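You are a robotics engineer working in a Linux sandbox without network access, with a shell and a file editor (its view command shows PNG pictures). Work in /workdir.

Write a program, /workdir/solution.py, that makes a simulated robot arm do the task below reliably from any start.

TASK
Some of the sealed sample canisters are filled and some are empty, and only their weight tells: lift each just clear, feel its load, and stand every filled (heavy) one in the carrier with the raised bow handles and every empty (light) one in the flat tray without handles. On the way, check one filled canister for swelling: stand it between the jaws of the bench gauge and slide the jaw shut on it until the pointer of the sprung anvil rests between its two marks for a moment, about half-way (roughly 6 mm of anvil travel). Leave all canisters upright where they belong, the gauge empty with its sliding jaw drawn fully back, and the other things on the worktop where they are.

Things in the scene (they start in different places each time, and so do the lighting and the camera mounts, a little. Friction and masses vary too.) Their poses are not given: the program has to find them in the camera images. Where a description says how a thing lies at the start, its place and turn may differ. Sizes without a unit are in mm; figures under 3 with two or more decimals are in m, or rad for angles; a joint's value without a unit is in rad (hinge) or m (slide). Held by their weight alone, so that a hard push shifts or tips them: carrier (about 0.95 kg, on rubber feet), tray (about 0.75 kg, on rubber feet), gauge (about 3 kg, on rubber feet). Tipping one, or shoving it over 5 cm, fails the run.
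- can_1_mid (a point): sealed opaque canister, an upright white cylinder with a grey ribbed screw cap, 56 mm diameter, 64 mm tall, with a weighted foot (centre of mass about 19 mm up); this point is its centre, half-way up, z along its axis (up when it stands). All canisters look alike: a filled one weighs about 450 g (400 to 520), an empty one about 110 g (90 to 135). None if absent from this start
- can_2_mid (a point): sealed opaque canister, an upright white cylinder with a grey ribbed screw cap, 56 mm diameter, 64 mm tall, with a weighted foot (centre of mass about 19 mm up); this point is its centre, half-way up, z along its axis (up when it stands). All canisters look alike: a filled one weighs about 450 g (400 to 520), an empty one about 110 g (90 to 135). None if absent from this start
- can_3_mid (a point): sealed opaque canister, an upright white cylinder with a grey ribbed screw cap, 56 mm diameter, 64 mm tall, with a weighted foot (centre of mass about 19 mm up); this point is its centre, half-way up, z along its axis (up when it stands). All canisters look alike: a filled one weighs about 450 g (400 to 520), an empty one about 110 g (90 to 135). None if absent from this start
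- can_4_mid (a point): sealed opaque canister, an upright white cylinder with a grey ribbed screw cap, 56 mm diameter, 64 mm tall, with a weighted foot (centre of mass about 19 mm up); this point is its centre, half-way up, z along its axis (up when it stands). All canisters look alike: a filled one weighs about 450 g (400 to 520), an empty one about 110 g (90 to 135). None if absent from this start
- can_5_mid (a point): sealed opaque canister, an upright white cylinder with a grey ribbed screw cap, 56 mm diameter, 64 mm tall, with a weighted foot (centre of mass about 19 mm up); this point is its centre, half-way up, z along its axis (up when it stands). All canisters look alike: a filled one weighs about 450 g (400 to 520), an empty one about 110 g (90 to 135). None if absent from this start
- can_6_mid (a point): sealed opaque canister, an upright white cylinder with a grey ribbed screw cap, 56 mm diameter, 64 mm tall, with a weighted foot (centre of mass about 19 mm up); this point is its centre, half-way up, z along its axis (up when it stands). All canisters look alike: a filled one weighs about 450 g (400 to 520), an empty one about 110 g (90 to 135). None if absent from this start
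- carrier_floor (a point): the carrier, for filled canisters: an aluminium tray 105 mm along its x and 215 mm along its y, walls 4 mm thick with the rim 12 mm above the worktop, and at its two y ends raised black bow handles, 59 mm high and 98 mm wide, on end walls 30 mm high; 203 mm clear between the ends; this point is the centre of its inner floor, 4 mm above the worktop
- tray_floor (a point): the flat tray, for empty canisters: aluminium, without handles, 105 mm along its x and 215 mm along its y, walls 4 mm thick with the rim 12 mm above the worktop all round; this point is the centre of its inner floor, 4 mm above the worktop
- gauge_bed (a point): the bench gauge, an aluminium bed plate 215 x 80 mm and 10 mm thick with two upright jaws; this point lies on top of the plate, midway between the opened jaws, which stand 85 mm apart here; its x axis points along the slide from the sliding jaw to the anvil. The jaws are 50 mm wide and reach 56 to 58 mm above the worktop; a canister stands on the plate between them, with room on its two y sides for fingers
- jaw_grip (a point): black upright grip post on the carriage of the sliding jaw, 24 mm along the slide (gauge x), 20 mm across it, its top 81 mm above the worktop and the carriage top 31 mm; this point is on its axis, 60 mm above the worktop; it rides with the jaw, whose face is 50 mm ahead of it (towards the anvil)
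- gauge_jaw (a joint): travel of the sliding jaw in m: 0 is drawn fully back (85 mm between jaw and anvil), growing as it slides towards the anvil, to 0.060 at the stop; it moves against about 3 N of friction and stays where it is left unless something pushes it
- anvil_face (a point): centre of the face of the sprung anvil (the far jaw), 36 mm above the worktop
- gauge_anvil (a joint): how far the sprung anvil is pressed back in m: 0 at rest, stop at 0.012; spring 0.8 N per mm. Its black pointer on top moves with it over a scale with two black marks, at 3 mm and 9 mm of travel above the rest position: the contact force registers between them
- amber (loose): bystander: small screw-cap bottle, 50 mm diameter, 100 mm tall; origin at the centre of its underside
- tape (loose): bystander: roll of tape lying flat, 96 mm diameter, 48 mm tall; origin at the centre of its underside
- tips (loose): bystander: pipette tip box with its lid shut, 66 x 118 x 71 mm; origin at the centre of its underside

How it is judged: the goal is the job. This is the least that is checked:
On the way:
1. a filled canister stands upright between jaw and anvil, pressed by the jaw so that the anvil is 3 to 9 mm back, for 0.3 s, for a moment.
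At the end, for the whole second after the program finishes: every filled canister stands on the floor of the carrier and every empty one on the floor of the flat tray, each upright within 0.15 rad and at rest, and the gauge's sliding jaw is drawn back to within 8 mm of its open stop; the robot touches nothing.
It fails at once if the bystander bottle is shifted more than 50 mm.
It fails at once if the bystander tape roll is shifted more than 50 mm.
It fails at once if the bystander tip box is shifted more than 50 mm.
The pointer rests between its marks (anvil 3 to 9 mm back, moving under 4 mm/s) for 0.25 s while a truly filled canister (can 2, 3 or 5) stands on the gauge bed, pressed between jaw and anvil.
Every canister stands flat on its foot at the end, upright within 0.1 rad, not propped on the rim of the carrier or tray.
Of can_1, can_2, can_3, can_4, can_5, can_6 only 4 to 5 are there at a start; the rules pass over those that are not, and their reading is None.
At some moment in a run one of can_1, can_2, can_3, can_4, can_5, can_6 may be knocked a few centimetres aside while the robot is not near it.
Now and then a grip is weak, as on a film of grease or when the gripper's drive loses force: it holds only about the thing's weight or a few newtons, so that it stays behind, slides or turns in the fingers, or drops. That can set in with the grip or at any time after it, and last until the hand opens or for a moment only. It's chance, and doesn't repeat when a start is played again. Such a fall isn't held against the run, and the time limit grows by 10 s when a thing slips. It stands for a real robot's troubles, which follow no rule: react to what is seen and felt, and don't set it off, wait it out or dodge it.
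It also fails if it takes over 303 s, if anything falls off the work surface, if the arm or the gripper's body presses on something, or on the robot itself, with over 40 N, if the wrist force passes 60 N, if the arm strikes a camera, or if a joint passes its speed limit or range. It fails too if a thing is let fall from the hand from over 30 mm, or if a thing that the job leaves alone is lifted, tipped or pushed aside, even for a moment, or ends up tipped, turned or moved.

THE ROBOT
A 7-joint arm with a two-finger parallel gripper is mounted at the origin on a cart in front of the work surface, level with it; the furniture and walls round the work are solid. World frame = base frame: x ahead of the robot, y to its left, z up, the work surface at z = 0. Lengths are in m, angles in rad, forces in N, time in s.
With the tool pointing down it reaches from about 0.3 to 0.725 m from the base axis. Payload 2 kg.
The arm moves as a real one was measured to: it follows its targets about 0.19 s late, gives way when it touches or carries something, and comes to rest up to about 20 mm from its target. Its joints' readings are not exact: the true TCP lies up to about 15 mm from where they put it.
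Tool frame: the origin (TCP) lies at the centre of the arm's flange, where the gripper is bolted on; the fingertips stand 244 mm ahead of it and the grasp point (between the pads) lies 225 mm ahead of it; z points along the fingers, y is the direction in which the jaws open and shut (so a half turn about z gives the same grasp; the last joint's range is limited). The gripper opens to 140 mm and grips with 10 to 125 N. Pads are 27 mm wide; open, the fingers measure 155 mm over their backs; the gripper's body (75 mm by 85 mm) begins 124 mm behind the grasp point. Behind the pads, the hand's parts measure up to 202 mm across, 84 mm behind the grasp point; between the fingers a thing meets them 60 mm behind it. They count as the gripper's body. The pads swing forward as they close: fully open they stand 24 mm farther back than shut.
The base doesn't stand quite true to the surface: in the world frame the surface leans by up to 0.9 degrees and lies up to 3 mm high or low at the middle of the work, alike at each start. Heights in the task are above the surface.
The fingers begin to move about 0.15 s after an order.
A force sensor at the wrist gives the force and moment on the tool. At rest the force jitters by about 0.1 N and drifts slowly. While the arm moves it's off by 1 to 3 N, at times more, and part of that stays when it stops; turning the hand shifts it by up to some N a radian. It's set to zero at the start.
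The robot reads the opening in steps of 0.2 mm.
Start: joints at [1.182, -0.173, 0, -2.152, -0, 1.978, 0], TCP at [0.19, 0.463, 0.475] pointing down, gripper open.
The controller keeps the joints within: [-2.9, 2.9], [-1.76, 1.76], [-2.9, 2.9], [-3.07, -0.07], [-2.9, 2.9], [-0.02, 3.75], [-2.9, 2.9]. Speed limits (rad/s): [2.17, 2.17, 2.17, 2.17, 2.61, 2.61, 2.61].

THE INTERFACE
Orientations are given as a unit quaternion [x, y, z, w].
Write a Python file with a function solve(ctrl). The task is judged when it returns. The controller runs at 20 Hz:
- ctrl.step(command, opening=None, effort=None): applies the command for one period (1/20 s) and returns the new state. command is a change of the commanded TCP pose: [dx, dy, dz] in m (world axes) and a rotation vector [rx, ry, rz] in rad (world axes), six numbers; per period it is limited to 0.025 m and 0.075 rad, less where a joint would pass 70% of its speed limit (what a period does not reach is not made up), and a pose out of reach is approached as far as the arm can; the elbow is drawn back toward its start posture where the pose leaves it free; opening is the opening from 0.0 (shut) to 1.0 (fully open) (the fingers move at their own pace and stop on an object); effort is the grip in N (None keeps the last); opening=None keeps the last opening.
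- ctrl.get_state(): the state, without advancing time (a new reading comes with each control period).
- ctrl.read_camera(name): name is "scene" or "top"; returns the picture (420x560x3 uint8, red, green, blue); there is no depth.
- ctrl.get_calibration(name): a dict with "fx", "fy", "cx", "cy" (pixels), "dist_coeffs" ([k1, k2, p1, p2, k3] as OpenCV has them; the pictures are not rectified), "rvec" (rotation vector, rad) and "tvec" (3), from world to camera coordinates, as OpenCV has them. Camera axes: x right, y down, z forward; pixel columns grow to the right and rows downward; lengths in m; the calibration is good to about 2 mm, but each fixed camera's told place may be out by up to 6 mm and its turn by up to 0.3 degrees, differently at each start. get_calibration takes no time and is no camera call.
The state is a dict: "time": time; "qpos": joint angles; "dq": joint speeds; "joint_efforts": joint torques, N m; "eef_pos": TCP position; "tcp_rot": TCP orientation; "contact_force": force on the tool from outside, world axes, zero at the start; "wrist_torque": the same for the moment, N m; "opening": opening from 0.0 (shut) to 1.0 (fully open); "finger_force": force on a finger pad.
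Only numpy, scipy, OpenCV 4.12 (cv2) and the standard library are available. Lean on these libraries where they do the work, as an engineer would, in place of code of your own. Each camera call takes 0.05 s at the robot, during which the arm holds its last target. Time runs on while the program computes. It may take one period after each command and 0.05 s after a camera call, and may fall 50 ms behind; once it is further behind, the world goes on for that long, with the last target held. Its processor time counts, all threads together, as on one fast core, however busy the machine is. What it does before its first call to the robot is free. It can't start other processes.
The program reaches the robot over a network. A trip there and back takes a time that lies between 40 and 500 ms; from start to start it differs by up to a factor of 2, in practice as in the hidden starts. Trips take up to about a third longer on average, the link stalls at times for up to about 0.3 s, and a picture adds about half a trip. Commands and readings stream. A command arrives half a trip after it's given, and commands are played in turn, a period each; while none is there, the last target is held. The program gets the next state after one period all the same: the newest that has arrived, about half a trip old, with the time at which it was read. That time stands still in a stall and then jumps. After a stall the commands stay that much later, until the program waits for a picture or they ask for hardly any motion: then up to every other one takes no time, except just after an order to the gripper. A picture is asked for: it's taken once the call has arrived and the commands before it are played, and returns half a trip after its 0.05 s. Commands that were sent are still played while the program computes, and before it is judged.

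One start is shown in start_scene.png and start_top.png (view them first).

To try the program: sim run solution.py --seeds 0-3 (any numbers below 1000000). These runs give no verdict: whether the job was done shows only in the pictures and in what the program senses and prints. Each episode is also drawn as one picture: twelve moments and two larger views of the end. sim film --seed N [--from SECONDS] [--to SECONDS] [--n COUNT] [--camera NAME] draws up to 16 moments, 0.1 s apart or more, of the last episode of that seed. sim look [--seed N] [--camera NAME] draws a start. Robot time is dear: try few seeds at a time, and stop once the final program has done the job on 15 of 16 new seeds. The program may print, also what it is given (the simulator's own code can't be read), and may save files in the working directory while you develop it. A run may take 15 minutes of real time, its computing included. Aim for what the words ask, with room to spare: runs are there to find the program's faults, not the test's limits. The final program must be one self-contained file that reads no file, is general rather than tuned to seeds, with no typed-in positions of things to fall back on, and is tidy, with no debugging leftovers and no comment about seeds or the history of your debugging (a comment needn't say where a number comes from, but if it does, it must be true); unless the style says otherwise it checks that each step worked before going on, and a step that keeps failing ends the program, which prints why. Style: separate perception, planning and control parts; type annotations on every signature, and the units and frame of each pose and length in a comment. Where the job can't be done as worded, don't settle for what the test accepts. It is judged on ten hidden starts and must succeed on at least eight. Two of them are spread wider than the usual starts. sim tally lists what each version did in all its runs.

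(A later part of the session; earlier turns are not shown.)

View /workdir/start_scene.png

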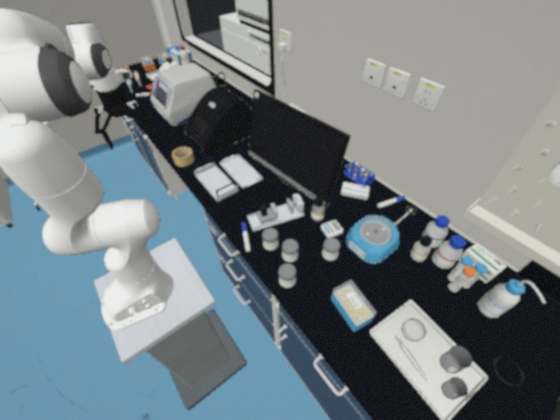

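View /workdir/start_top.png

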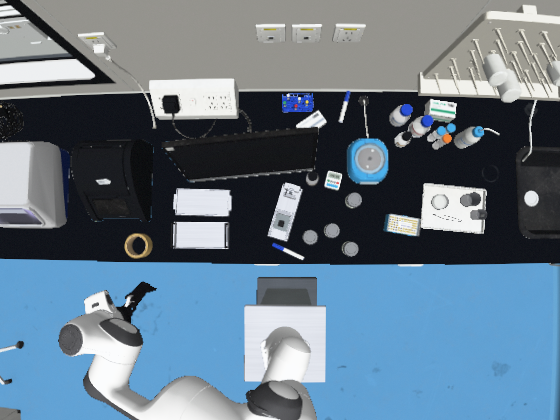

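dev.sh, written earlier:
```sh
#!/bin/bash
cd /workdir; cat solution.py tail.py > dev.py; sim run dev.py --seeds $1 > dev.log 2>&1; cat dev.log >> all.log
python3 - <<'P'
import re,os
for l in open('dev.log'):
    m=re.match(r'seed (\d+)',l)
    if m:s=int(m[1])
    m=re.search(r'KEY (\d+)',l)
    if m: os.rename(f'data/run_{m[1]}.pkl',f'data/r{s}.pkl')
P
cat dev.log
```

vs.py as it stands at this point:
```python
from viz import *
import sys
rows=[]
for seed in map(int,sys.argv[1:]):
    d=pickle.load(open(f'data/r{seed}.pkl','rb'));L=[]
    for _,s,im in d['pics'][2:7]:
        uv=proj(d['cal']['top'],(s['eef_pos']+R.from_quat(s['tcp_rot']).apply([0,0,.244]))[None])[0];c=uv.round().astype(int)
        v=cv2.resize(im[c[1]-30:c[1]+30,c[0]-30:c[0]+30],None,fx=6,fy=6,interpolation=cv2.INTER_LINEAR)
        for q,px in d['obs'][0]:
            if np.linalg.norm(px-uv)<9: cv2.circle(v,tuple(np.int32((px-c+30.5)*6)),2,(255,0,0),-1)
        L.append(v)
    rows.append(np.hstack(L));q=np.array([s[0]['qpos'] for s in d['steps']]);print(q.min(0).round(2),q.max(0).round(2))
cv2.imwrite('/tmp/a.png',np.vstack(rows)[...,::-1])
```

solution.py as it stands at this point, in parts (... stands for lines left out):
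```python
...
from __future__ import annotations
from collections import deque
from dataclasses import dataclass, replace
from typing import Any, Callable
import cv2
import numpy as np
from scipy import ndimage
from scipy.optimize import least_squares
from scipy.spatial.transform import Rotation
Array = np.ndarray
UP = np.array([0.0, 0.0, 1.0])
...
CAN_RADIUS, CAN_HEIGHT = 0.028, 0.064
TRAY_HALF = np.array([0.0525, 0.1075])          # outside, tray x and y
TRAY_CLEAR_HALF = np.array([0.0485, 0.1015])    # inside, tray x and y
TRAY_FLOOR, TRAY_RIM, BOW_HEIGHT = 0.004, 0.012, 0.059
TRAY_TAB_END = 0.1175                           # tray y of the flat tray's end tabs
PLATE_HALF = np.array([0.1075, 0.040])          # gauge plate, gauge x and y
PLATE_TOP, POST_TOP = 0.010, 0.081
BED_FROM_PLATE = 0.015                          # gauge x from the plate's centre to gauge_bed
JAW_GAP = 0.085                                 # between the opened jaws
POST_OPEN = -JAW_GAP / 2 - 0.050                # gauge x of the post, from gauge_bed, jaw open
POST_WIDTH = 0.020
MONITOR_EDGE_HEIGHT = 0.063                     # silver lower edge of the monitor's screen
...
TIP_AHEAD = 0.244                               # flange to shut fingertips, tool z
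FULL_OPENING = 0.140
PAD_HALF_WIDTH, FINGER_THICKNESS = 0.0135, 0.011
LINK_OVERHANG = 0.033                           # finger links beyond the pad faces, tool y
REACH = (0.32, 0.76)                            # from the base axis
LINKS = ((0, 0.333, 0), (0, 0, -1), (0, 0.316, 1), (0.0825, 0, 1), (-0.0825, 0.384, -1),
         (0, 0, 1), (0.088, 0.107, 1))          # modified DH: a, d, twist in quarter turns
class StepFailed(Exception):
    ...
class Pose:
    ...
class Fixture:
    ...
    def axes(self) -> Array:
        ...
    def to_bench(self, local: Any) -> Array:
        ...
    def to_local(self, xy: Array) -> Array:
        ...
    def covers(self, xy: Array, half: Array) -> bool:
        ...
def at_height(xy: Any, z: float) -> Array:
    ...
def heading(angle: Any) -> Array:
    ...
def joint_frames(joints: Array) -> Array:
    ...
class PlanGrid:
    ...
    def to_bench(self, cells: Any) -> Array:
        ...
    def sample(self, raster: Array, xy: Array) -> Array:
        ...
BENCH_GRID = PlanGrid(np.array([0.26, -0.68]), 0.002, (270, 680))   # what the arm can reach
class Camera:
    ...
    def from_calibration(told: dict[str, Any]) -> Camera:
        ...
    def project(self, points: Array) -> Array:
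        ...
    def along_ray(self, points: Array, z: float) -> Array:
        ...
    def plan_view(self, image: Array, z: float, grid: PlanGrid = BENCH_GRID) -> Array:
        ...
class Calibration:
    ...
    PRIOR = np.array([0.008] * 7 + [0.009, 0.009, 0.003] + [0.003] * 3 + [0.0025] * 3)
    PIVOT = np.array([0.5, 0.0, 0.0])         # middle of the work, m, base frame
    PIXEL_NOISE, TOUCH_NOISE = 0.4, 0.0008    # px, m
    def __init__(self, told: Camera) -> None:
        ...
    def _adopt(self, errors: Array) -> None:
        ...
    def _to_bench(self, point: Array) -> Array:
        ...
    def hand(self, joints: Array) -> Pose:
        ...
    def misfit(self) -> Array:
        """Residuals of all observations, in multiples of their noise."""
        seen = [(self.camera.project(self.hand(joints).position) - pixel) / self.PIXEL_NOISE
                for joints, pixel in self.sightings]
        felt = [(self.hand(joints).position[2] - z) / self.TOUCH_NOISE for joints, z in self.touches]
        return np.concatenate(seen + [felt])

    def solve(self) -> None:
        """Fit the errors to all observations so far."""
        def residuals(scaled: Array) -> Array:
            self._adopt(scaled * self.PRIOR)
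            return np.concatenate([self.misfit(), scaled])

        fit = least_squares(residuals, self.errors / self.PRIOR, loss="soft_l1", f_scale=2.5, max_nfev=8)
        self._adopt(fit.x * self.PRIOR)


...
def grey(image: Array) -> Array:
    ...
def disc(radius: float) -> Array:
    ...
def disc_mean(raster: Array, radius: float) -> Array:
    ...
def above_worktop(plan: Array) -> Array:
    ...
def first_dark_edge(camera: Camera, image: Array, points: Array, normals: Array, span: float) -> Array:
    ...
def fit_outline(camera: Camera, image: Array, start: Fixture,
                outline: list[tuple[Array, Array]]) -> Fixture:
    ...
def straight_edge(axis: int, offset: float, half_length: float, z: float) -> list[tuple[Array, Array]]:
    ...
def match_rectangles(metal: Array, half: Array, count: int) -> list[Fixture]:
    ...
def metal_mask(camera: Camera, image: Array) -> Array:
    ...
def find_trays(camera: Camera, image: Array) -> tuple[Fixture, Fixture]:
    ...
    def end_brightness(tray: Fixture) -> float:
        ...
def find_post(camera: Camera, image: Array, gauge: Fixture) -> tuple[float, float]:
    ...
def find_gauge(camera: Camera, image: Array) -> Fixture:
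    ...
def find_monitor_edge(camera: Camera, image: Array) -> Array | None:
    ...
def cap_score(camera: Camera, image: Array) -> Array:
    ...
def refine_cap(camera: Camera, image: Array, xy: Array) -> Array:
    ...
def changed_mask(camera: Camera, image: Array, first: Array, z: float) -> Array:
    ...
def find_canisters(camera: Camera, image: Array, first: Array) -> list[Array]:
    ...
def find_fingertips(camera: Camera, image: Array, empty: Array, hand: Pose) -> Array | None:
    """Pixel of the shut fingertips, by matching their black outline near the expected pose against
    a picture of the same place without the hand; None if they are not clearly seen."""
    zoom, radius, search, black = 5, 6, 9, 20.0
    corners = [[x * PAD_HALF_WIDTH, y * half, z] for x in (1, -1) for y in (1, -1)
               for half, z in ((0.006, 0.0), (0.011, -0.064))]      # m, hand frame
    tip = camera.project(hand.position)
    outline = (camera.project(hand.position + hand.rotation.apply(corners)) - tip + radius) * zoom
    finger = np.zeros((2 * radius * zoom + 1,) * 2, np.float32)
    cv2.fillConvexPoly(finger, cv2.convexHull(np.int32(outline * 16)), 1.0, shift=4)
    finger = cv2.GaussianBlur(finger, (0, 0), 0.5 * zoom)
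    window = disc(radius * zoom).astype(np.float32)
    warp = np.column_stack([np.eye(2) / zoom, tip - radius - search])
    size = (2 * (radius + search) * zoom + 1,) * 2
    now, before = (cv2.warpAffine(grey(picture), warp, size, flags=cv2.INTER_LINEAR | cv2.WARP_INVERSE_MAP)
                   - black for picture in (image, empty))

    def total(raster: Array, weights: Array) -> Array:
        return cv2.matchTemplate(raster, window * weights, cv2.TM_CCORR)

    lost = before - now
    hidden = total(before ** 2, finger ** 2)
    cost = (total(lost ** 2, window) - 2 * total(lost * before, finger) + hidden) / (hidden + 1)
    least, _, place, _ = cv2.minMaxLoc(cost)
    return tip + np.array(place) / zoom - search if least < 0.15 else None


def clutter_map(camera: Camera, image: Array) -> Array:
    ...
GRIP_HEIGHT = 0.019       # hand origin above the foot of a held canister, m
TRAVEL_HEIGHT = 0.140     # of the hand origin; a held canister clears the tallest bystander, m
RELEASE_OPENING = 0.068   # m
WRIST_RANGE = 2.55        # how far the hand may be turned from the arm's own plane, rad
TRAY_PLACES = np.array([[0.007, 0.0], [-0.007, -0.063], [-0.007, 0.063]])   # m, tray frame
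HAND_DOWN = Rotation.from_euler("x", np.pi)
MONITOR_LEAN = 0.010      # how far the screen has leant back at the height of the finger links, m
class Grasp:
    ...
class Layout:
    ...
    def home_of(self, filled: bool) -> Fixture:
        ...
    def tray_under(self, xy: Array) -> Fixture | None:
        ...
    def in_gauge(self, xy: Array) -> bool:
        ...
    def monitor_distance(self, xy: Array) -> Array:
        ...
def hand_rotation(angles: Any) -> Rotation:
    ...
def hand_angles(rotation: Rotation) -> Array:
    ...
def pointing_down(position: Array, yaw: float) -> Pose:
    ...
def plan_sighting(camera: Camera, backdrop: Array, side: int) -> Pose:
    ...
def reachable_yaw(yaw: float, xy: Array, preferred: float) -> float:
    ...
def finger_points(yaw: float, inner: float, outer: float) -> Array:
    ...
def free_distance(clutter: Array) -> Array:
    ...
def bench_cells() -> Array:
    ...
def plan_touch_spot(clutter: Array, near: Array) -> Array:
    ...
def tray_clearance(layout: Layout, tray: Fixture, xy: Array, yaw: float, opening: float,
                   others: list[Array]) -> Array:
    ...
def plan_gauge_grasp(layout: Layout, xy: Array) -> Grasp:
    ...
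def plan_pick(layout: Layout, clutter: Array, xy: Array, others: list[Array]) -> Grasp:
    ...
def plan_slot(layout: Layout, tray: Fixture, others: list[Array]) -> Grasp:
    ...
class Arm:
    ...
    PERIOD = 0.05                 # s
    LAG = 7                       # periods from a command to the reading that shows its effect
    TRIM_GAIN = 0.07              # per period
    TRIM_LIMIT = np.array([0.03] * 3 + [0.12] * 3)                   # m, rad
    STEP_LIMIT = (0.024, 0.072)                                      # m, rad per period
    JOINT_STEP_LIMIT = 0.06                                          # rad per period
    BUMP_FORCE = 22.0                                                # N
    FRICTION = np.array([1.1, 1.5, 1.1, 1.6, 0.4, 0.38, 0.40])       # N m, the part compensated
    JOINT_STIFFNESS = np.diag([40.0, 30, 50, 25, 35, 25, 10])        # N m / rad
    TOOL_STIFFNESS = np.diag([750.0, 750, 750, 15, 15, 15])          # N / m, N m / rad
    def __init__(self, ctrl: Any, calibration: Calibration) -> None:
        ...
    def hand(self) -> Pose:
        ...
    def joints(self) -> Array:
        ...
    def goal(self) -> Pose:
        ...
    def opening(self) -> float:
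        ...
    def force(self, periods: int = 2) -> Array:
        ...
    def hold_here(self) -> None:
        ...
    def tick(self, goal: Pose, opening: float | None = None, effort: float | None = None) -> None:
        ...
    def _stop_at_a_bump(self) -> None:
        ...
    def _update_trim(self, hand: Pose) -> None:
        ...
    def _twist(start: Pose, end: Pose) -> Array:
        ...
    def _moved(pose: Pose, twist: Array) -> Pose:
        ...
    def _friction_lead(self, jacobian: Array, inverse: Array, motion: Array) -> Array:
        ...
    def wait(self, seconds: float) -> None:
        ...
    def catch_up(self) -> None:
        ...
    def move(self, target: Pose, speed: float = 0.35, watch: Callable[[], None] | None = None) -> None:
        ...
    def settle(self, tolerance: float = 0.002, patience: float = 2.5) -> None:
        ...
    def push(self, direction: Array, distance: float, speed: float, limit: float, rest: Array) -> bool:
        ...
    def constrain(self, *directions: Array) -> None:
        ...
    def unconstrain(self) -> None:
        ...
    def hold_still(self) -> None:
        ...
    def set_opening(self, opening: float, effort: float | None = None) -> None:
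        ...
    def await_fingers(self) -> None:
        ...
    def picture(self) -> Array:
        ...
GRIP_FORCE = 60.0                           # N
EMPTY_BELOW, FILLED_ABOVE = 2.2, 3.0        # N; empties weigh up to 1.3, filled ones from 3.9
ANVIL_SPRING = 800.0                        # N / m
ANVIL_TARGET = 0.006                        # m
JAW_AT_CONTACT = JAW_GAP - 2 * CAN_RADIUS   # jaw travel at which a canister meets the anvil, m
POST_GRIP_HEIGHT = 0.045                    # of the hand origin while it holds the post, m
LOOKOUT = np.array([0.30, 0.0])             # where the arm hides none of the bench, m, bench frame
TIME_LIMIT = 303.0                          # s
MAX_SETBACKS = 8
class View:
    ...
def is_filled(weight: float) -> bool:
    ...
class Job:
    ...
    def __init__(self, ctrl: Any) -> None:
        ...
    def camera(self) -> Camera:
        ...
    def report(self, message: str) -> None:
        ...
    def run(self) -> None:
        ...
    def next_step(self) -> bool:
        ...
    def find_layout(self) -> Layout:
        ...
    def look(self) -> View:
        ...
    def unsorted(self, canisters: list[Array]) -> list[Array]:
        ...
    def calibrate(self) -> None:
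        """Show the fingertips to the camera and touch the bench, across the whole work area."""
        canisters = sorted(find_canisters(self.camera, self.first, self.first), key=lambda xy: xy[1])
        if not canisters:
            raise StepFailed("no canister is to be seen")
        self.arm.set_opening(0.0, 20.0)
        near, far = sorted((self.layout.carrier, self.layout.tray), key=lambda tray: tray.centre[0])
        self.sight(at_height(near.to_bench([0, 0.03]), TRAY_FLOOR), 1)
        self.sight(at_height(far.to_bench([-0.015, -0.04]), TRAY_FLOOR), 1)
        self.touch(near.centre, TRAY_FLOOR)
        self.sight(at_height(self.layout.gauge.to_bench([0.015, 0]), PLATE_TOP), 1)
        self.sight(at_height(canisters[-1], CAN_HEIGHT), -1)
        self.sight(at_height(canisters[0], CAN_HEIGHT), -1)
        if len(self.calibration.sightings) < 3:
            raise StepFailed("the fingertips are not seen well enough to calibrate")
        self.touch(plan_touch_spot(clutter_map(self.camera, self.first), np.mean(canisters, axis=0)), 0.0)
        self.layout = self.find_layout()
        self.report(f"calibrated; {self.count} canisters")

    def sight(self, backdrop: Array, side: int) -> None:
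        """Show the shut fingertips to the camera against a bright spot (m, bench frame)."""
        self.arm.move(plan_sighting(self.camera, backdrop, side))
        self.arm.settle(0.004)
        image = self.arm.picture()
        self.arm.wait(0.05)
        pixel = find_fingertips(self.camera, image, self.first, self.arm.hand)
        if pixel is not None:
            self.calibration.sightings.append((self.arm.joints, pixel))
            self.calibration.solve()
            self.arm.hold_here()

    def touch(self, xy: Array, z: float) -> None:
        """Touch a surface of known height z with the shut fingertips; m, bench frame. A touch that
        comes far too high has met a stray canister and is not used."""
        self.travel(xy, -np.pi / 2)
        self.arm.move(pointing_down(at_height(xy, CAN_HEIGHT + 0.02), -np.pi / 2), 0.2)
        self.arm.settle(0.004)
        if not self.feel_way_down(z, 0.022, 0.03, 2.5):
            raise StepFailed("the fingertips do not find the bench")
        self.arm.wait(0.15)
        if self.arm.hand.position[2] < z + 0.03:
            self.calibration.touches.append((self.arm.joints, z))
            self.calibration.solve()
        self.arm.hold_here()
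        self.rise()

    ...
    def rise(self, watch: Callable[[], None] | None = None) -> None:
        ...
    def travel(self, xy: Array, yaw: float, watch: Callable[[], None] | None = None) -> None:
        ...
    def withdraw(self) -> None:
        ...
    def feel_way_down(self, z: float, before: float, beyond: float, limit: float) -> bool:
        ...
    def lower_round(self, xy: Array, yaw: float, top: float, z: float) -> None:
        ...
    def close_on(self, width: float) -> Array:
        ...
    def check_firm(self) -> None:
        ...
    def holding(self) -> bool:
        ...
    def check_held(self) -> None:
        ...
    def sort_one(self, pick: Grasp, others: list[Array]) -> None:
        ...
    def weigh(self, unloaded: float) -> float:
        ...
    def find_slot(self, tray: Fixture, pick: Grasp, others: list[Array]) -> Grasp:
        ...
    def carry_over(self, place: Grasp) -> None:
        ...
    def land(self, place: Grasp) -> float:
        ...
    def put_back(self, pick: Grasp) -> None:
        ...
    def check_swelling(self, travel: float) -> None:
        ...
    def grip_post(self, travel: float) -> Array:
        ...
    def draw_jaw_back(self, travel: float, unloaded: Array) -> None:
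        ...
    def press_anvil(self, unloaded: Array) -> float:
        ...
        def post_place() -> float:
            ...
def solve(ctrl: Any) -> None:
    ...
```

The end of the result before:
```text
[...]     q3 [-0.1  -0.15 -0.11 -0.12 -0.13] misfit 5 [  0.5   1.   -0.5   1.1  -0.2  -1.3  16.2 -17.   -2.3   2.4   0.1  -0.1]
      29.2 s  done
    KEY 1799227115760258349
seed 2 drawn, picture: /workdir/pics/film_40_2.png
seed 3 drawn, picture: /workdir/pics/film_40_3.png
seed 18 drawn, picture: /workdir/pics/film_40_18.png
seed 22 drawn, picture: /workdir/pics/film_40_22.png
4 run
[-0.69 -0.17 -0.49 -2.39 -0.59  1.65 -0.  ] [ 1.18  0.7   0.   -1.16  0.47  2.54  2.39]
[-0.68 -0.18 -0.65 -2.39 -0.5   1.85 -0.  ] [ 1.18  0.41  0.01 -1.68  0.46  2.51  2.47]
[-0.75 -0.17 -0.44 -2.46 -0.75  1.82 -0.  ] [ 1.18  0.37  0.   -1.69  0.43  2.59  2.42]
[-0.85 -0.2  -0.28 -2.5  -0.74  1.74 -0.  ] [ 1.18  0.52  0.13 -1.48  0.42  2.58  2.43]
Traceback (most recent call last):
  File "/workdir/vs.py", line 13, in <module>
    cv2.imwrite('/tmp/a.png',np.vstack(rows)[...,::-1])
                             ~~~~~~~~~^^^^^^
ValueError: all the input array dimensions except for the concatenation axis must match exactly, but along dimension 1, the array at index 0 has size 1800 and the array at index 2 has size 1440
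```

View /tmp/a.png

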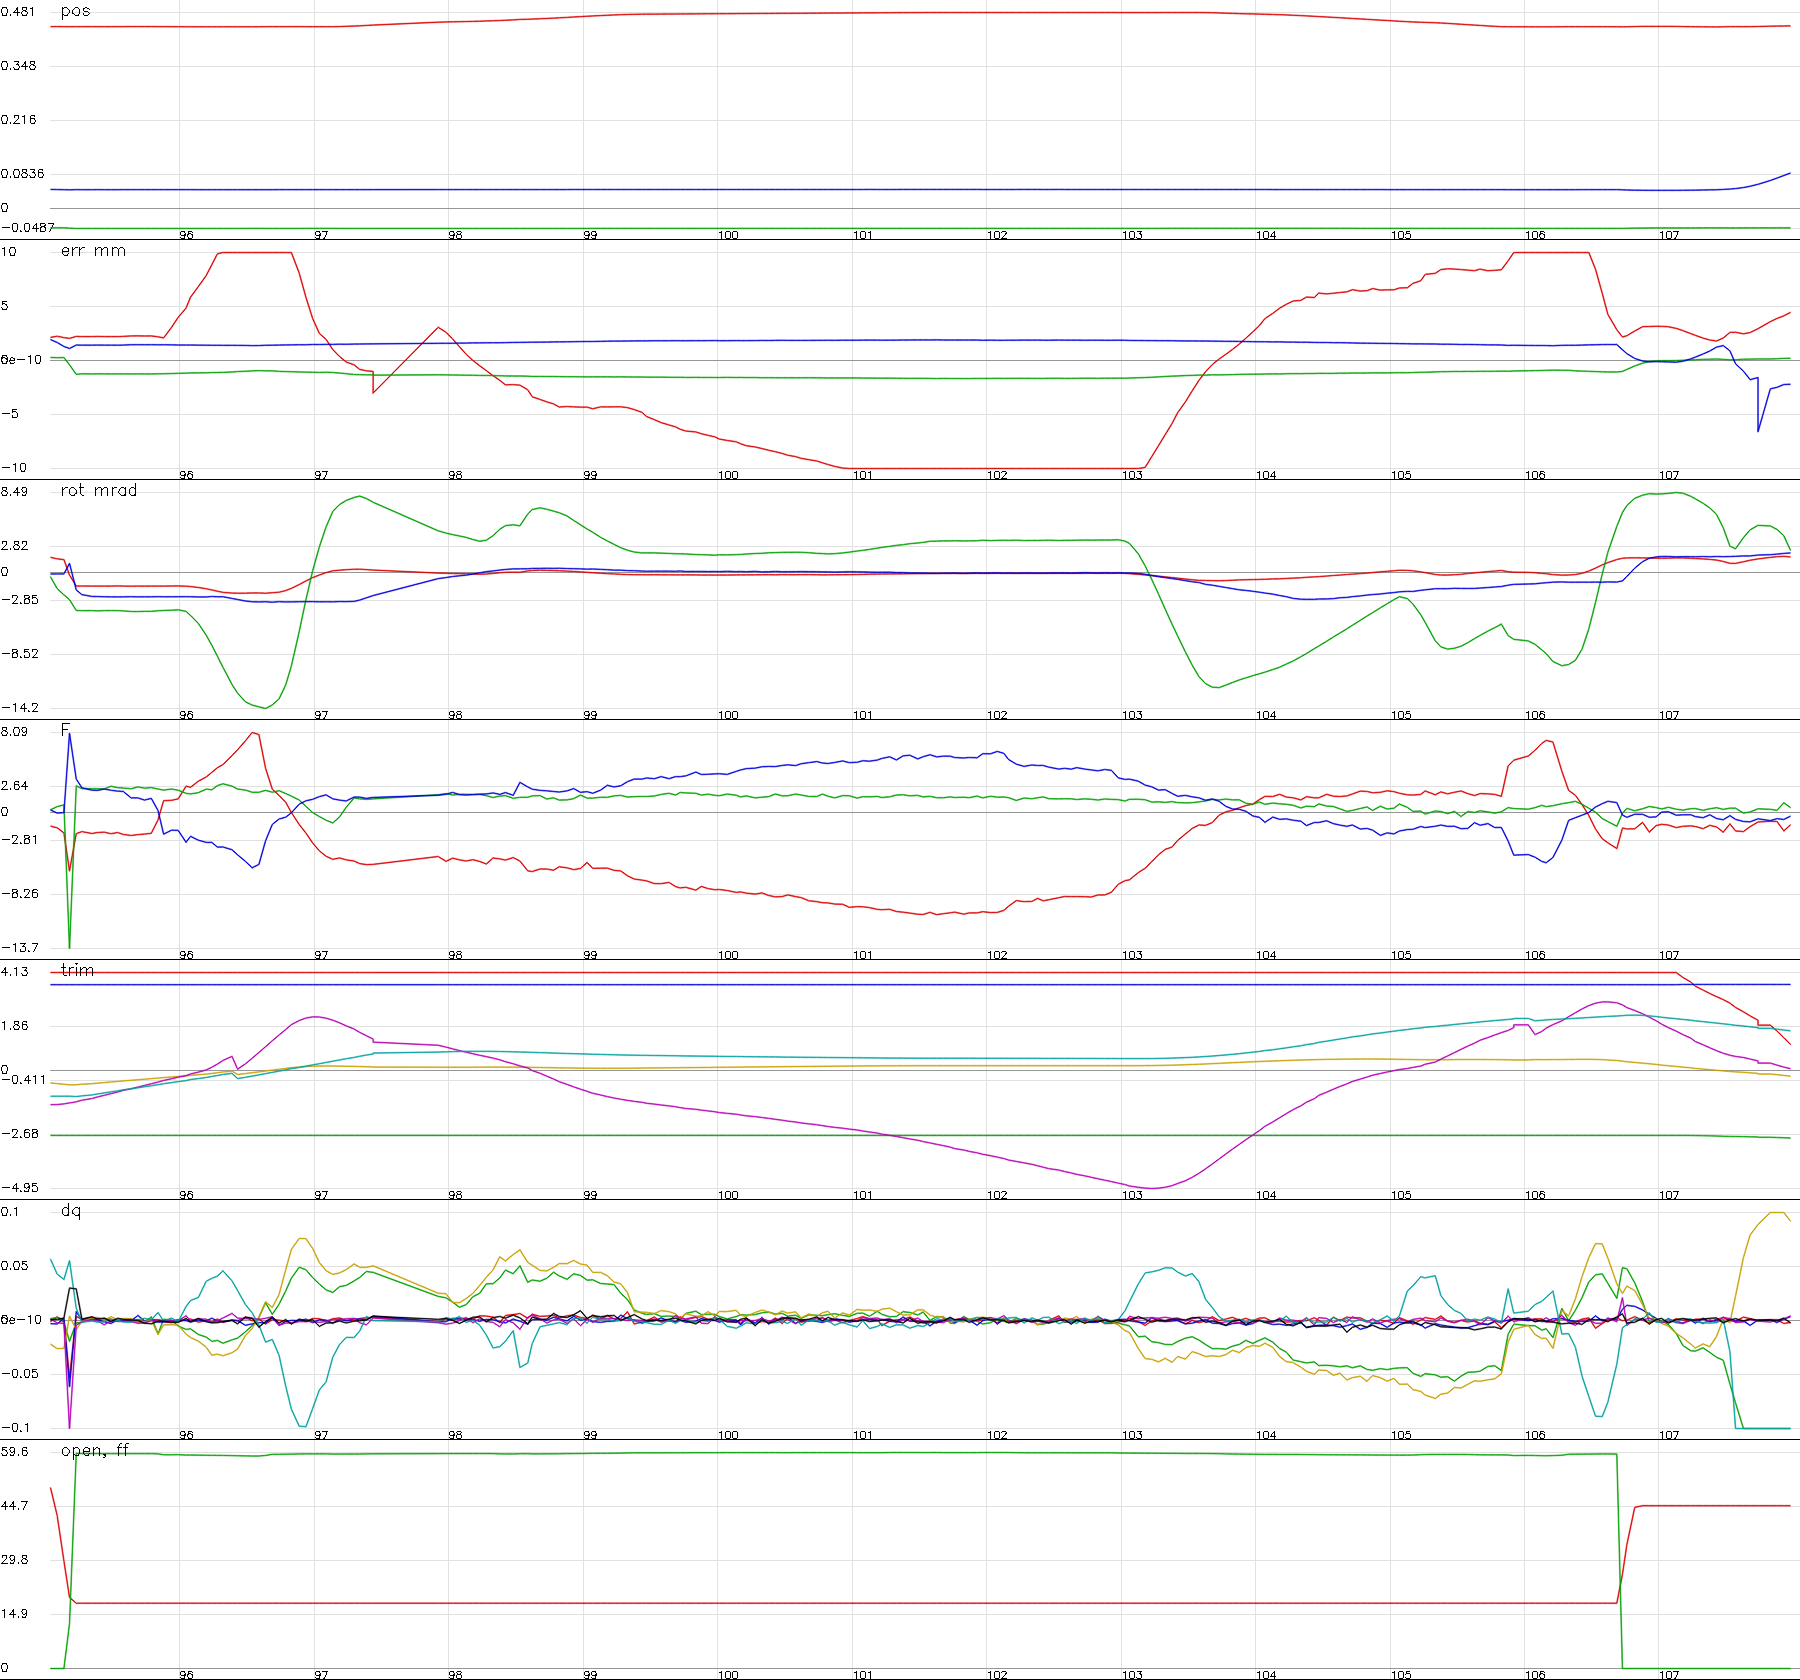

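```bash
cd /workdir; sed -i 's/rows.append(np.hstack(L))/rows.append(np.hstack((L+L)[:5]))/; s/<9:/<13:/' vs.py; python3 vs.py 2 3 22 18
```

View /tmp/a.png

```text
[-0.69 -0.17 -0.49 -2.39 -0.59  1.65 -0.  ] [ 1.18  0.7   0.   -1.16  0.47  2.54  2.39]
[-0.68 -0.18 -0.65 -2.39 -0.5   1.85 -0.  ] [ 1.18  0.41  0.01 -1.68  0.46  2.51  2.47]
[-0.75 -0.17 -0.44 -2.46 -0.75  1.82 -0.  ] [ 1.18  0.37  0.   -1.69  0.43  2.59  2.42]
[-0.85 -0.2  -0.28 -2.5  -0.74  1.74 -0.  ] [ 1.18  0.52  0.13 -1.48  0.42  2.58  2.43]
```

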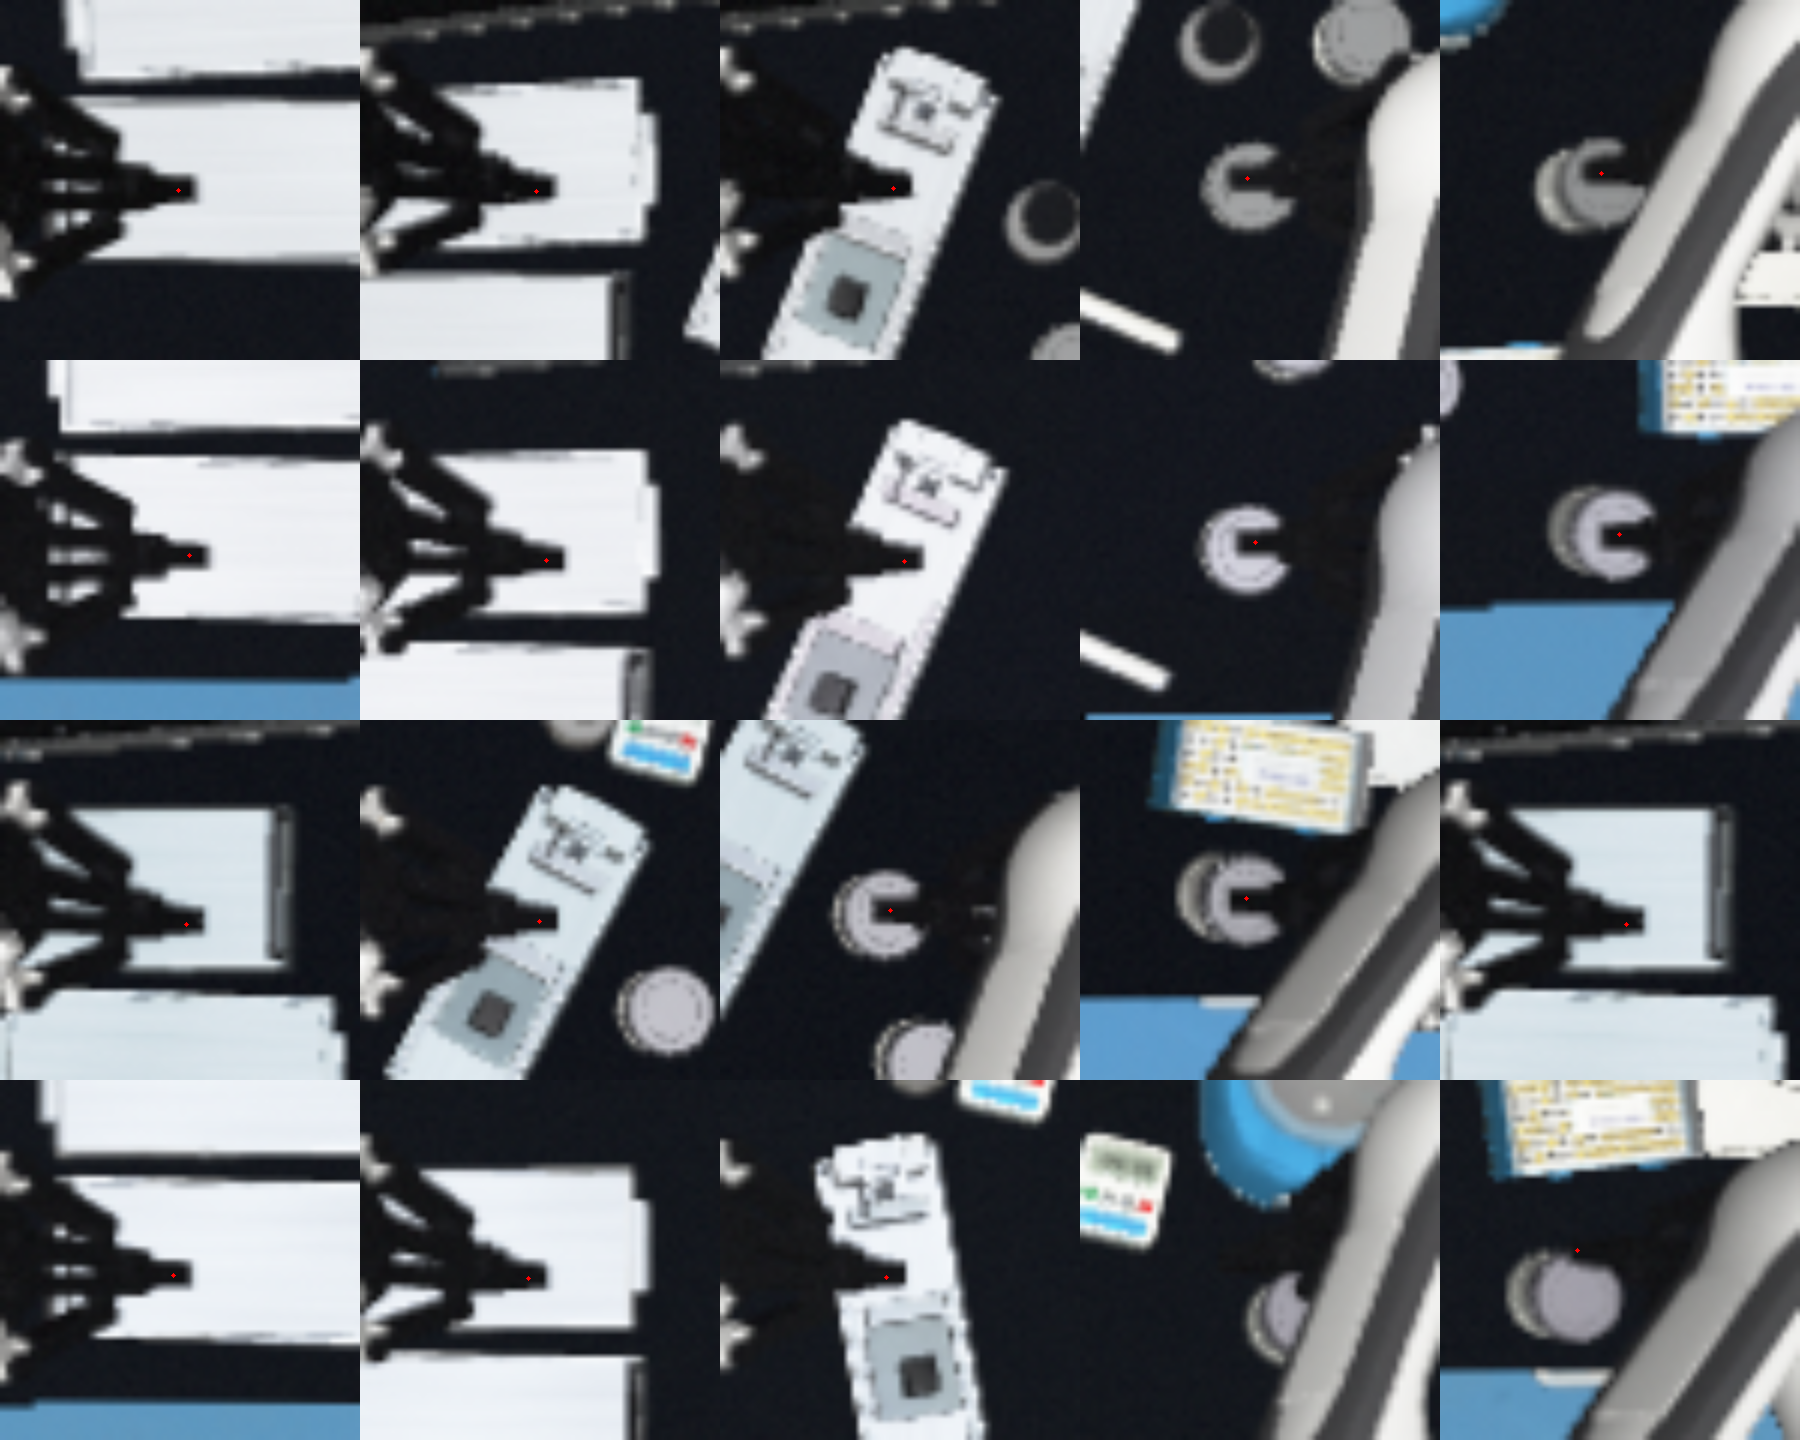

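```bash
cd /workdir; python3 - <<'E'
s=open('solution.py').read()
def rep(a,b):
    global s
    assert s.count(a)==1,(s.count(a),a)
    s=s.replace(a,b)
rep('''    least, _, place, _ = cv2.minMaxLoc(cost)
''','''    surround = total(now, 1 - finger) / np.sum(window * (1 - finger))
    cost[surround < 60] = 1   # black fingers cannot be told from the black worktop
    least, _, place, _ = cv2.minMaxLoc(cost)
''')
rep('''        self.sight(at_height(canisters[-1], CAN_HEIGHT), -1)
        self.sight(at_height(canisters[0], CAN_HEIGHT), -1)
''','''        for candidates in (canisters[:-3:-1], canisters[:2]):   # at each end of the group
            for xy in candidates:
                if self.sight(at_height(xy, CAN_HEIGHT), -1):
                    break
''')
rep('''side: int) -> None:
        """Show the shut fingertips to the camera against a bright spot (m, bench frame)."""''','''side: int) -> bool:
        """Show the shut fingertips to the camera against a bright spot (m, bench frame).
        Returns whether they were found."""''')
rep('''        if pixel is not None:
            self.calibration.sightings.append((self.arm.joints, pixel))
            self.calibration.solve()
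            self.arm.hold_here()
''','''        found = pixel is not None and self.calibration.add_sighting(self.arm.joints, pixel)
        self.arm.hold_here()
        return found
''')
rep('''            self.calibration.touches.append((self.arm.joints, z))
            self.calibration.solve()
''','''            self.calibration.add_touch(self.arm.joints, z)
''')
rep('''    def solve(self) -> None:
''','''    def add_sighting(self, joints: Array, pixel: Array) -> bool:
        """Use the pixel at which the fingertips were seen, unless it contradicts what is known."""
        surprise = np.linalg.norm(self.camera.project(self.hand(joints).position) - pixel)
        if len(self.sightings) >= 2 and surprise > 4.0:
            return False
        self.sightings.append((joints, pixel))
        self._solve()
        return True

    def add_touch(self, joints: Array, z: float) -> None:
        """Use a touch of the fingertips on a surface at height z (m)."""
        self.touches.append((joints, z))
        self._solve()

    def _solve(self) -> None:
''')
open('solution.py','w').write(s)
E
./dev.sh 18,2,3,13 | grep -v -E "gripped|released|weights|KEY"| cut -c1-170; python3 res.py 18 2 3 13
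```

```text
seed 18: ran (198.56 s, 2.97 s of it while the program computed)
  peaks (forces smoothed over 0.04 s; joint_speed as a share of its limit): {'wrist_N': 12.14, 'joint_speed': 0.56}
  printed:
      31.5 s  calibrated; 5 canisters
    errors [ 5.1  7.8  5.5 -9.6 13.2  0.2  0.  -3.2 -1.2 -1.4 -0.6 -2.2  0.6 -2.   0.5  0.1]
    q3 [-0.1  -0.15 -0.11 -0.07 -0.09] misfit 5 [ 0.2  0.4 -0.2  0.1  0.3 -1.1  0.   0.4  0.   0.2  0.1 -0. ]
      33.8 look n=5 jaw=33.8 placed-err=[] [[366, -445], [401, -270], [504, -312], [557, -295], [571, -405]]
      43.7 s  jaw stop at [-0.09117181  0.00061739]
      48.8 look n=5 jaw=-0.5 placed-err=[] [[366, -445], [401, -270], [504, -312], [557, -295], [571, -405]]
      66.2 s  landed [0.4 0.6 3.3] clear 0.0145 yaw -1.58 xy [0.5373 0.2236]
      68.8 s  0.7 N: stood in the flat tray
      71.2 look n=5 jaw=-0.5 placed-err=[[2.0, -3.0]] [[366, -445], [504, -312], [539, 222], [557, -295], [571, -405]]
      86.6 s  landed [ 0.4 -0.2  2.1] clear 0.0145 yaw 0.16 xy [ 0.4972 -0.1092]
      88.7 s  4.6 N: stood in the gauge
      94.7 s  jaw stop at [-0.0906977   0.00057744]
     100.6 s  travel 0.0350 4.33
     100.6 s  anvil pressed back 5.4 mm, by its force
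     104.3 s  jaw stop at [-0.09061062  0.00051163]
     109.0 look n=5 jaw=-0.5 placed-err=[[0.0, 0.1], ('gauge', [15.1, -1.4])] [[504, -312], [512, -108], [539, 222], [557, -295], [571, -405]]
     127.1 s  landed [ 1.1 -0.1  1. ] clear 0.0145 yaw -1.61 xy [0.4158 0.2177]
     129.2 s  4.6 N: stood in the carrier
     130.7 look n=5 jaw=-0.5 placed-err=[[3.4, -2.3]] [[419, 217], [504, -312], [539, 222], [557, -295], [571, -405]]
     148.6 s  landed [ 1.3 -0.1  0.7] clear 0.0103 yaw -1.61 xy [0.404  0.2807]
     150.7 s  5.1 N: stood in the carrier
     152.3 look n=5 jaw=-0.5 placed-err=[[4.1, -2.6]] [[408, 279], [419, 217], [539, 222], [557, -295], [571, -405]]
     171.7 s  landed [0.7 0.6 0.3] clear 0.0108 yaw -1.58 xy [0.5238 0.287 ]
     173.9 s  1.3 N: stood in the flat tray
     175.8 look n=5 jaw=-0.5 placed-err=[[2.7, -0.5]] [[408, 279], [419, 217], [527, 286], [539, 221], [557, -295]]
     192.8 s  landed [1.  0.2 0.1] clear 0.0081 yaw -1.58 xy [0.5188 0.1604]
     195.1 s  0.7 N: stood in the flat tray
     196.6 look n=5 jaw=-0.5 placed-err=[[2.8, -2.8]] [[408, 279], [419, 217], [522, 158], [527, 286], [539, 221]]
     196.6 s  done
seed 2: ran (187.62 s, 2.97 s of it while the program computed)
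  peaks (forces smoothed over 0.04 s; joint_speed as a share of its limit): {'wrist_N': 11.32, 'joint_speed': 0.53}
  printed:
      30.3 s  calibrated; 5 canisters
    errors [ 3.8 11.1  3.9 -3.7 14.2  0.6 -0.  -2.3 -0.5 -2.5 -0.9 -0.6  0.4 -0.7  0.8 -0.2]
    q3 [-0.15 -0.19 -0.12 -0.35 -0.12] misfit 5 [ 0.3  0.4  0.  -0.1 -0.2 -0.9 -0.3  0.6  0.3  0.1  0.2  0.1]
      32.7 look n=5 jaw=23.6 placed-err=[] [[394, -214], [438, -117], [490, -293], [530, -192], [538, -436]]
      41.6 s  jaw stop at [-0.09175605 -0.00054974]
      45.8 look n=5 jaw=-0.1 placed-err=[] [[394, -214], [438, -117], [490, -293], [530, -192], [538, -436]]
      62.9 s  landed [0.9 0.3 1.8] clear 0.0145 yaw -1.55 xy [0.5712 0.2154]
      65.1 s  1.6 N: stood in the flat tray
      66.8 look n=5 jaw=-0.2 placed-err=[[1.2, -2.7]] [[394, -214], [438, -117], [490, -293], [501, -156], [572, 214]]
      81.4 s  landed [ 1.  -0.8  2.6] clear 0.0145 yaw -0.41 xy [ 0.5489 -0.0015]
      83.5 s  5.1 N: stood in the gauge
      89.9 s  jaw stop at [-0.09046535 -0.00068359]
      96.2 s  travel 0.0352 4.42
      96.2 s  anvil pressed back 5.4 mm, by its force
     100.2 s  jaw stop at [-0.09061208 -0.00062975]
     104.0 look n=5 jaw=-0.2 placed-err=[[-0.0, -0.0], ('gauge', [14.7, -0.3])] [[438, -117], [490, -293], [501, -156], [562, -8], [572, 214]]
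     120.8 s  landed [ 0.7  0.2 -0. ] clear 0.0145 yaw -1.62 xy [0.4489 0.2305]
     123.0 s  4.7 N: stood in the carrier
     124.5 look n=5 jaw=-0.2 placed-err=[[2.5, -1.3]] [[438, -117], [451, 228], [490, -293], [501, -156], [572, 214]]
     141.4 s  landed [1.2 0.5 4.3] clear 0.0105 yaw -1.55 xy [0.5562 0.2765]
     143.6 s  1.0 N: stood in the flat tray
     145.4 look n=5 jaw=-0.1 placed-err=[[3.7, -1.5]] [[451, 228], [490, -293], [501, -156], [560, 277], [573, 213]]
     161.1 s  landed [0.7 0.2 2. ] clear 0.0073 yaw -1.55 xy [0.5543 0.153 ]
     163.2 s  1.4 N: stood in the flat tray
     164.8 look n=5 jaw=-0.1 placed-err=[[1.8, -3.3]] [[451, 228], [490, -293], [556, 149], [559, 275], [573, 213]]
     181.7 s  landed [ 1.3 -0.2  1.6] clear 0.0097 yaw -1.62 xy [0.4356 0.291 ]
     184.1 s  3.7 N: stood in the carrier
     185.8 look n=5 jaw=-0.2 placed-err=[[2.7, -2.8]] [[438, 290], [451, 229], [556, 149], [559, 275], [573, 213]]
     185.8 s  done
seed 3: ran (173.29 s, 2.36 s of it while the program computed)
  peaks (forces smoothed over 0.04 s; joint_speed as a share of its limit): {'wrist_N': 11.26, 'joint_speed': 0.57}
  printed:
      29.8 s  calibrated; 4 canisters
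    errors [ 3.2 11.5  5.3 -3.8 15.   1.1  0.  -2.8 -0.8 -2.2  0.8  2.8  0.3  2.1 -0.7 -1.1]
    q3 [-0.16 -0.18 -0.16 -0.44 -0.26] misfit 5 [ 0.4  0.1  0.  -0.3 -0.4 -0.7 -1.   0.3  0.5  0.5  0.1  0.1]
      32.0 look n=4 jaw=7.7 placed-err=[] [[365, -375], [424, -119], [463, -252], [559, -154]]
      40.1 s  jaw stop at [-0.09157262  0.0008866 ]
      44.0 look n=4 jaw=-0.2 placed-err=[] [[365, -375], [423, -118], [438, -179], [559, -154]]
      61.4 s  landed [0.6 0.4 3.8] clear 0.0145 yaw -1.56 xy [0.5398 0.3581]
      63.9 s  1.4 N: stood in the flat tray
      66.0 look n=4 jaw=-0.2 placed-err=[[1.9, -2.2]] [[423, -118], [438, -179], [542, 356], [559, -154]]
      81.8 s  landed [ 0.7 -0.3 -0.2] clear 0.0145 yaw -0.43 xy [0.522  0.0841]
      83.9 s  5.2 N: stood in the gauge
      91.1 s  jaw stop at [-0.09129832  0.00093164]
      98.7 s  travel 0.0353 4.57
      98.7 s  anvil pressed back 5.6 mm, by its force
     102.9 s  jaw stop at [-0.09131759  0.00090203]
     106.7 look n=4 jaw=-0.1 placed-err=[[-0.0, 0.0], ('gauge', [15.3, -0.9])] [[423, -118], [438, -179], [535, 77], [542, 356]]
     123.9 s  landed [ 0.4  0.5 -0.2] clear 0.0145 yaw -1.60 xy [0.4154 0.3584]
     126.1 s  4.9 N: stood in the carrier
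     128.0 look n=4 jaw=-0.2 placed-err=[[0.4, -0.6]] [[416, 358], [423, -118], [438, -179], [542, 356]]
     145.1 s  landed [0.3 0.3 3.7] clear 0.0102 yaw -1.56 xy [0.5251 0.419 ]
     147.2 s  1.3 N: stood in the flat tray
     149.9 look n=4 jaw=-0.2 placed-err=[[1.3, -5.2]] [[416, 358], [424, -119], [526, 415], [541, 353]]
     167.3 s  landed [0.4 0.4 3.2] clear 0.0074 yaw -1.56 xy [0.5227 0.2911]
     169.4 s  1.4 N: stood in the flat tray
     171.3 look n=4 jaw=-0.1 placed-err=[[0.9, -3.7]] [[416, 358], [524, 288], [527, 418], [541, 353]]
     171.3 s  done
seed 13: ran (175.9 s, 2.45 s of it while the program computed)
  peaks (forces smoothed over 0.04 s; joint_speed as a share of its limit): {'wrist_N': 11.7, 'joint_speed': 0.56}
  printed:
      30.8 s  calibrated; 4 canisters
    errors [ 5.  11.4  4.3 -2.5 12.9  1.  -0.  -3.4 -0.1 -2.9 -2.3 -1.3  0.2 -1.6  2.1 -0.1]
    q3 [-0.19 -0.2  -0.18 -0.39 -0.15] misfit 5 [ 0.  -0.2  0.5  0.8 -0.4 -0.9 -0.3  0.7  0.4 -0.   0.2  0.1]
      33.1 look n=4 jaw=5.3 placed-err=[] [[419, -164], [473, -284], [475, -455], [495, -197]]
      42.4 s  jaw stop at [-0.09310454  0.00063701]
      46.9 look n=4 jaw=-0.1 placed-err=[] [[419, -164], [475, -455], [478, -246], [502, -176]]
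      63.9 s  landed [1.1 0.5 2.8] clear 0.0100 yaw -1.59 xy [0.5778 0.2889]
      66.6 s  1.4 N: stood in the flat tray
      68.6 look n=4 jaw=-0.1 placed-err=[[2.9, -4.6]] [[419, -164], [475, -455], [502, -176], [581, 285]]
      85.9 s  landed [0.8 0.6 2.1] clear 0.0107 yaw 1.03 xy [0.5767 0.3514]
      88.0 s  0.8 N: stood in the flat tray
      92.2 look n=4 jaw=-0.1 placed-err=[[2.5, -1.2]] [[419, -164], [475, -455], [581, 285], [579, 351]]
     107.4 s  landed [ 1.5 -0.8  3.1] clear 0.0145 yaw 0.05 xy [ 0.5571 -0.0001]
     109.5 s  4.3 N: stood in the gauge
     115.9 s  jaw stop at [-0.0903553   0.00047832]
     121.7 s  travel 0.0349 4.19
     121.7 s  anvil pressed back 5.4 mm, by its force
     125.5 s  jaw stop at [-0.09044052  0.00031519]
     130.1 look n=4 jaw=-0.1 placed-err=[[0.0, 0.0], ('gauge', [16.5, -2.0])] [[475, -455], [572, -1], [581, 285], [580, 351]]
     147.3 s  landed [1.2 0.2 0.3] clear 0.0145 yaw -1.58 xy [0.4729 0.2902]
     149.5 s  4.4 N: stood in the carrier
     151.2 look n=4 jaw=-0.1 placed-err=[[2.5, -0.3]] [[475, 291], [475, -455], [581, 285], [580, 351]]
     170.0 s  landed [0.6 0.4 1.7] clear 0.0062 yaw -1.59 xy [0.5685 0.223 ]
     172.2 s  1.2 N: stood in the flat tray
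     174.0 look n=4 jaw=-0.1 placed-err=[[3.0, -2.3]] [[475, 291], [572, 222], [581, 285], [580, 351]]
     174.0 s  done
seed 2 drawn, picture: /workdir/pics/film_44_2.png
seed 3 drawn, picture: /workdir/pics/film_44_3.png
seed 13 drawn, picture: /workdir/pics/film_44_13.png
seed 18 drawn, picture: /workdir/pics/film_44_18.png
4 run
18 sight q3 [np.float64(-0.1), np.float64(-0.15), np.float64(-0.11), np.float64(-0.07), np.float64(-0.09)]
 pick [ 401.4 -270.4] yaw -0.77 inhand -1.0 | place [539.3 221.6] yaw -1.58 r [ 1.1 -2.6] corr [ 1.1 -3.6] q3 -0.06 0.09
 pick [ 365.9 -445.3] yaw -0.14 inhand -0.1 | place [ 512.2 -108.2] yaw 0.16 r [14.2  1.3] corr [14.3  1.3] q3 -0.19 0.07
 pick [ 512.2 -108.2] yaw 0.16 inhand -1.7 | place [419.3 217.2] yaw -1.61 r [ 1.8 -0.8] corr [ 1.7 -2.5] q3 -0.04 0.10
 pick [ 503.8 -311.9] yaw 0.07 inhand -1.2 | place [408.1 279.4] yaw -1.61 r [ 2.1 -1.7] corr [ 2.  -2.8] q3 -0.12 0.14
 pick [ 571.3 -404.7] yaw -2.34 inhand 0.1 | place [526.5 286.1] yaw -1.58 r [ 2.  -1.5] corr [ 2.  -1.4] q3 -0.09 0.07
 pick [ 557.1 -295.1] yaw -0.77 inhand -0.3 | place [521.7 158. ] yaw -1.58 r [ 1.2 -2.6] corr [ 1.2 -2.9] q3 -0.10 0.06
2 sight q3 [np.float64(-0.15), np.float64(-0.19), np.float64(-0.12), np.float64(-0.35), np.float64(-0.12)]
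 pick [ 537.6 -436.1] yaw -0.77 inhand -1.1 | place [572.5 213.8] yaw -1.55 r [ 0.2 -1.8] corr [ 0.2 -2.9] q3 -0.07 0.06
 pick [ 394.1 -213.6] yaw -1.50 inhand 0.1 | place [562.3  -7.7] yaw -0.41 r [11.7 -5.4] corr [11.7 -5.4] q3 -0.13 0.05
 pick [562.3  -7.7] yaw -0.41 inhand 0.8 | place [451.3 228.5] yaw -1.62 r [ 1.1 -2.3] corr [ 1.2 -1.6] q3 -0.02 0.06
 pick [ 438.4 -116.7] yaw -0.66 inhand -1.6 | place [559.8 276.7] yaw -1.55 r [ 2.4 -0.4] corr [ 2.4 -1.9] q3 -0.14 0.06
 pick [ 500.9 -156.1] yaw -1.71 inhand 0.7 | place [556.2 148.9] yaw -1.55 r [ 0.7 -4.3] corr [ 0.7 -3.5] q3 -0.09 0.06
 pick [ 489.7 -293.2] yaw -0.24 inhand -1.2 | place [438.4 289.6] yaw -1.61 r [ 1.  -1.6] corr [ 0.9 -2.8] q3 -0.13 0.13
3 sight q3 [np.float64(-0.16), np.float64(-0.18), np.float64(-0.16), np.float64(-0.44), np.float64(-0.26)]
 pick [ 365.  -375.3] yaw -0.77 inhand -0.4 | place [541.7 356. ] yaw -1.56 r [ 1.3 -2.5] corr [ 1.3 -2.8] q3 -0.15 0.09
 pick [ 559.3 -153.5] yaw -0.45 inhand -0.3 | place [535.2  77. ] yaw -0.43 r [12.6 -6.8] corr [12.8 -7. ] q3 -0.11 0.05
 pick [535.2  77. ] yaw -0.43 inhand -0.2 | place [415.8 358.1] yaw -1.61 r [-0.3 -1. ] corr [-0.3 -1.2] q3 -0.02 0.06
 pick [ 438. -179.] yaw -1.19 inhand -1.0 | place [526.3 414.9] yaw -1.56 r [ 0.7 -4.6] corr [ 0.7 -5.6] q3 -0.15 0.06
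 pick [ 423.6 -118.9] yaw -0.77 inhand -0.8 | place [523.6 288.3] yaw -1.56 r [ 0.1 -3.3] corr [ 0.1 -4.2] q3 -0.15 0.06
13 sight q3 [np.float64(-0.19), np.float64(-0.2), np.float64(-0.18), np.float64(-0.39), np.float64(-0.15)]
 pick [ 478.  -246.3] yaw -1.61 inhand -0.9 | place [580.7 285.2] yaw -1.59 r [ 1.6 -4.3] corr [ 1.6 -5.1] q3 -0.04 0.05
 pick [ 501.8 -176.1] yaw -0.67 inhand 0.4 | place [579.5 350.7] yaw 1.03 r [ 2.  -1.4] corr [ 1.8 -1.7] q3 -0.13 0.04
 pick [ 418.8 -163.8] yaw -0.77 inhand -1.9 | place [571.7  -1.3] yaw 0.06 r [12.8 -0.4] corr [14.8 -0.3] q3 -0.11 0.04
 pick [571.7  -1.3] yaw 0.06 inhand -1.3 | place [475.4 291.2] yaw -1.58 r [1.  0.6] corr [ 1.  -0.7] q3 -0.00 0.05
 pick [ 475.2 -454.6] yaw -0.45 inhand -1.0 | place [571.5 221.7] yaw -1.59 r [ 1.4 -2.1] corr [ 1.4 -3. ] q3 -0.13 0.05
```

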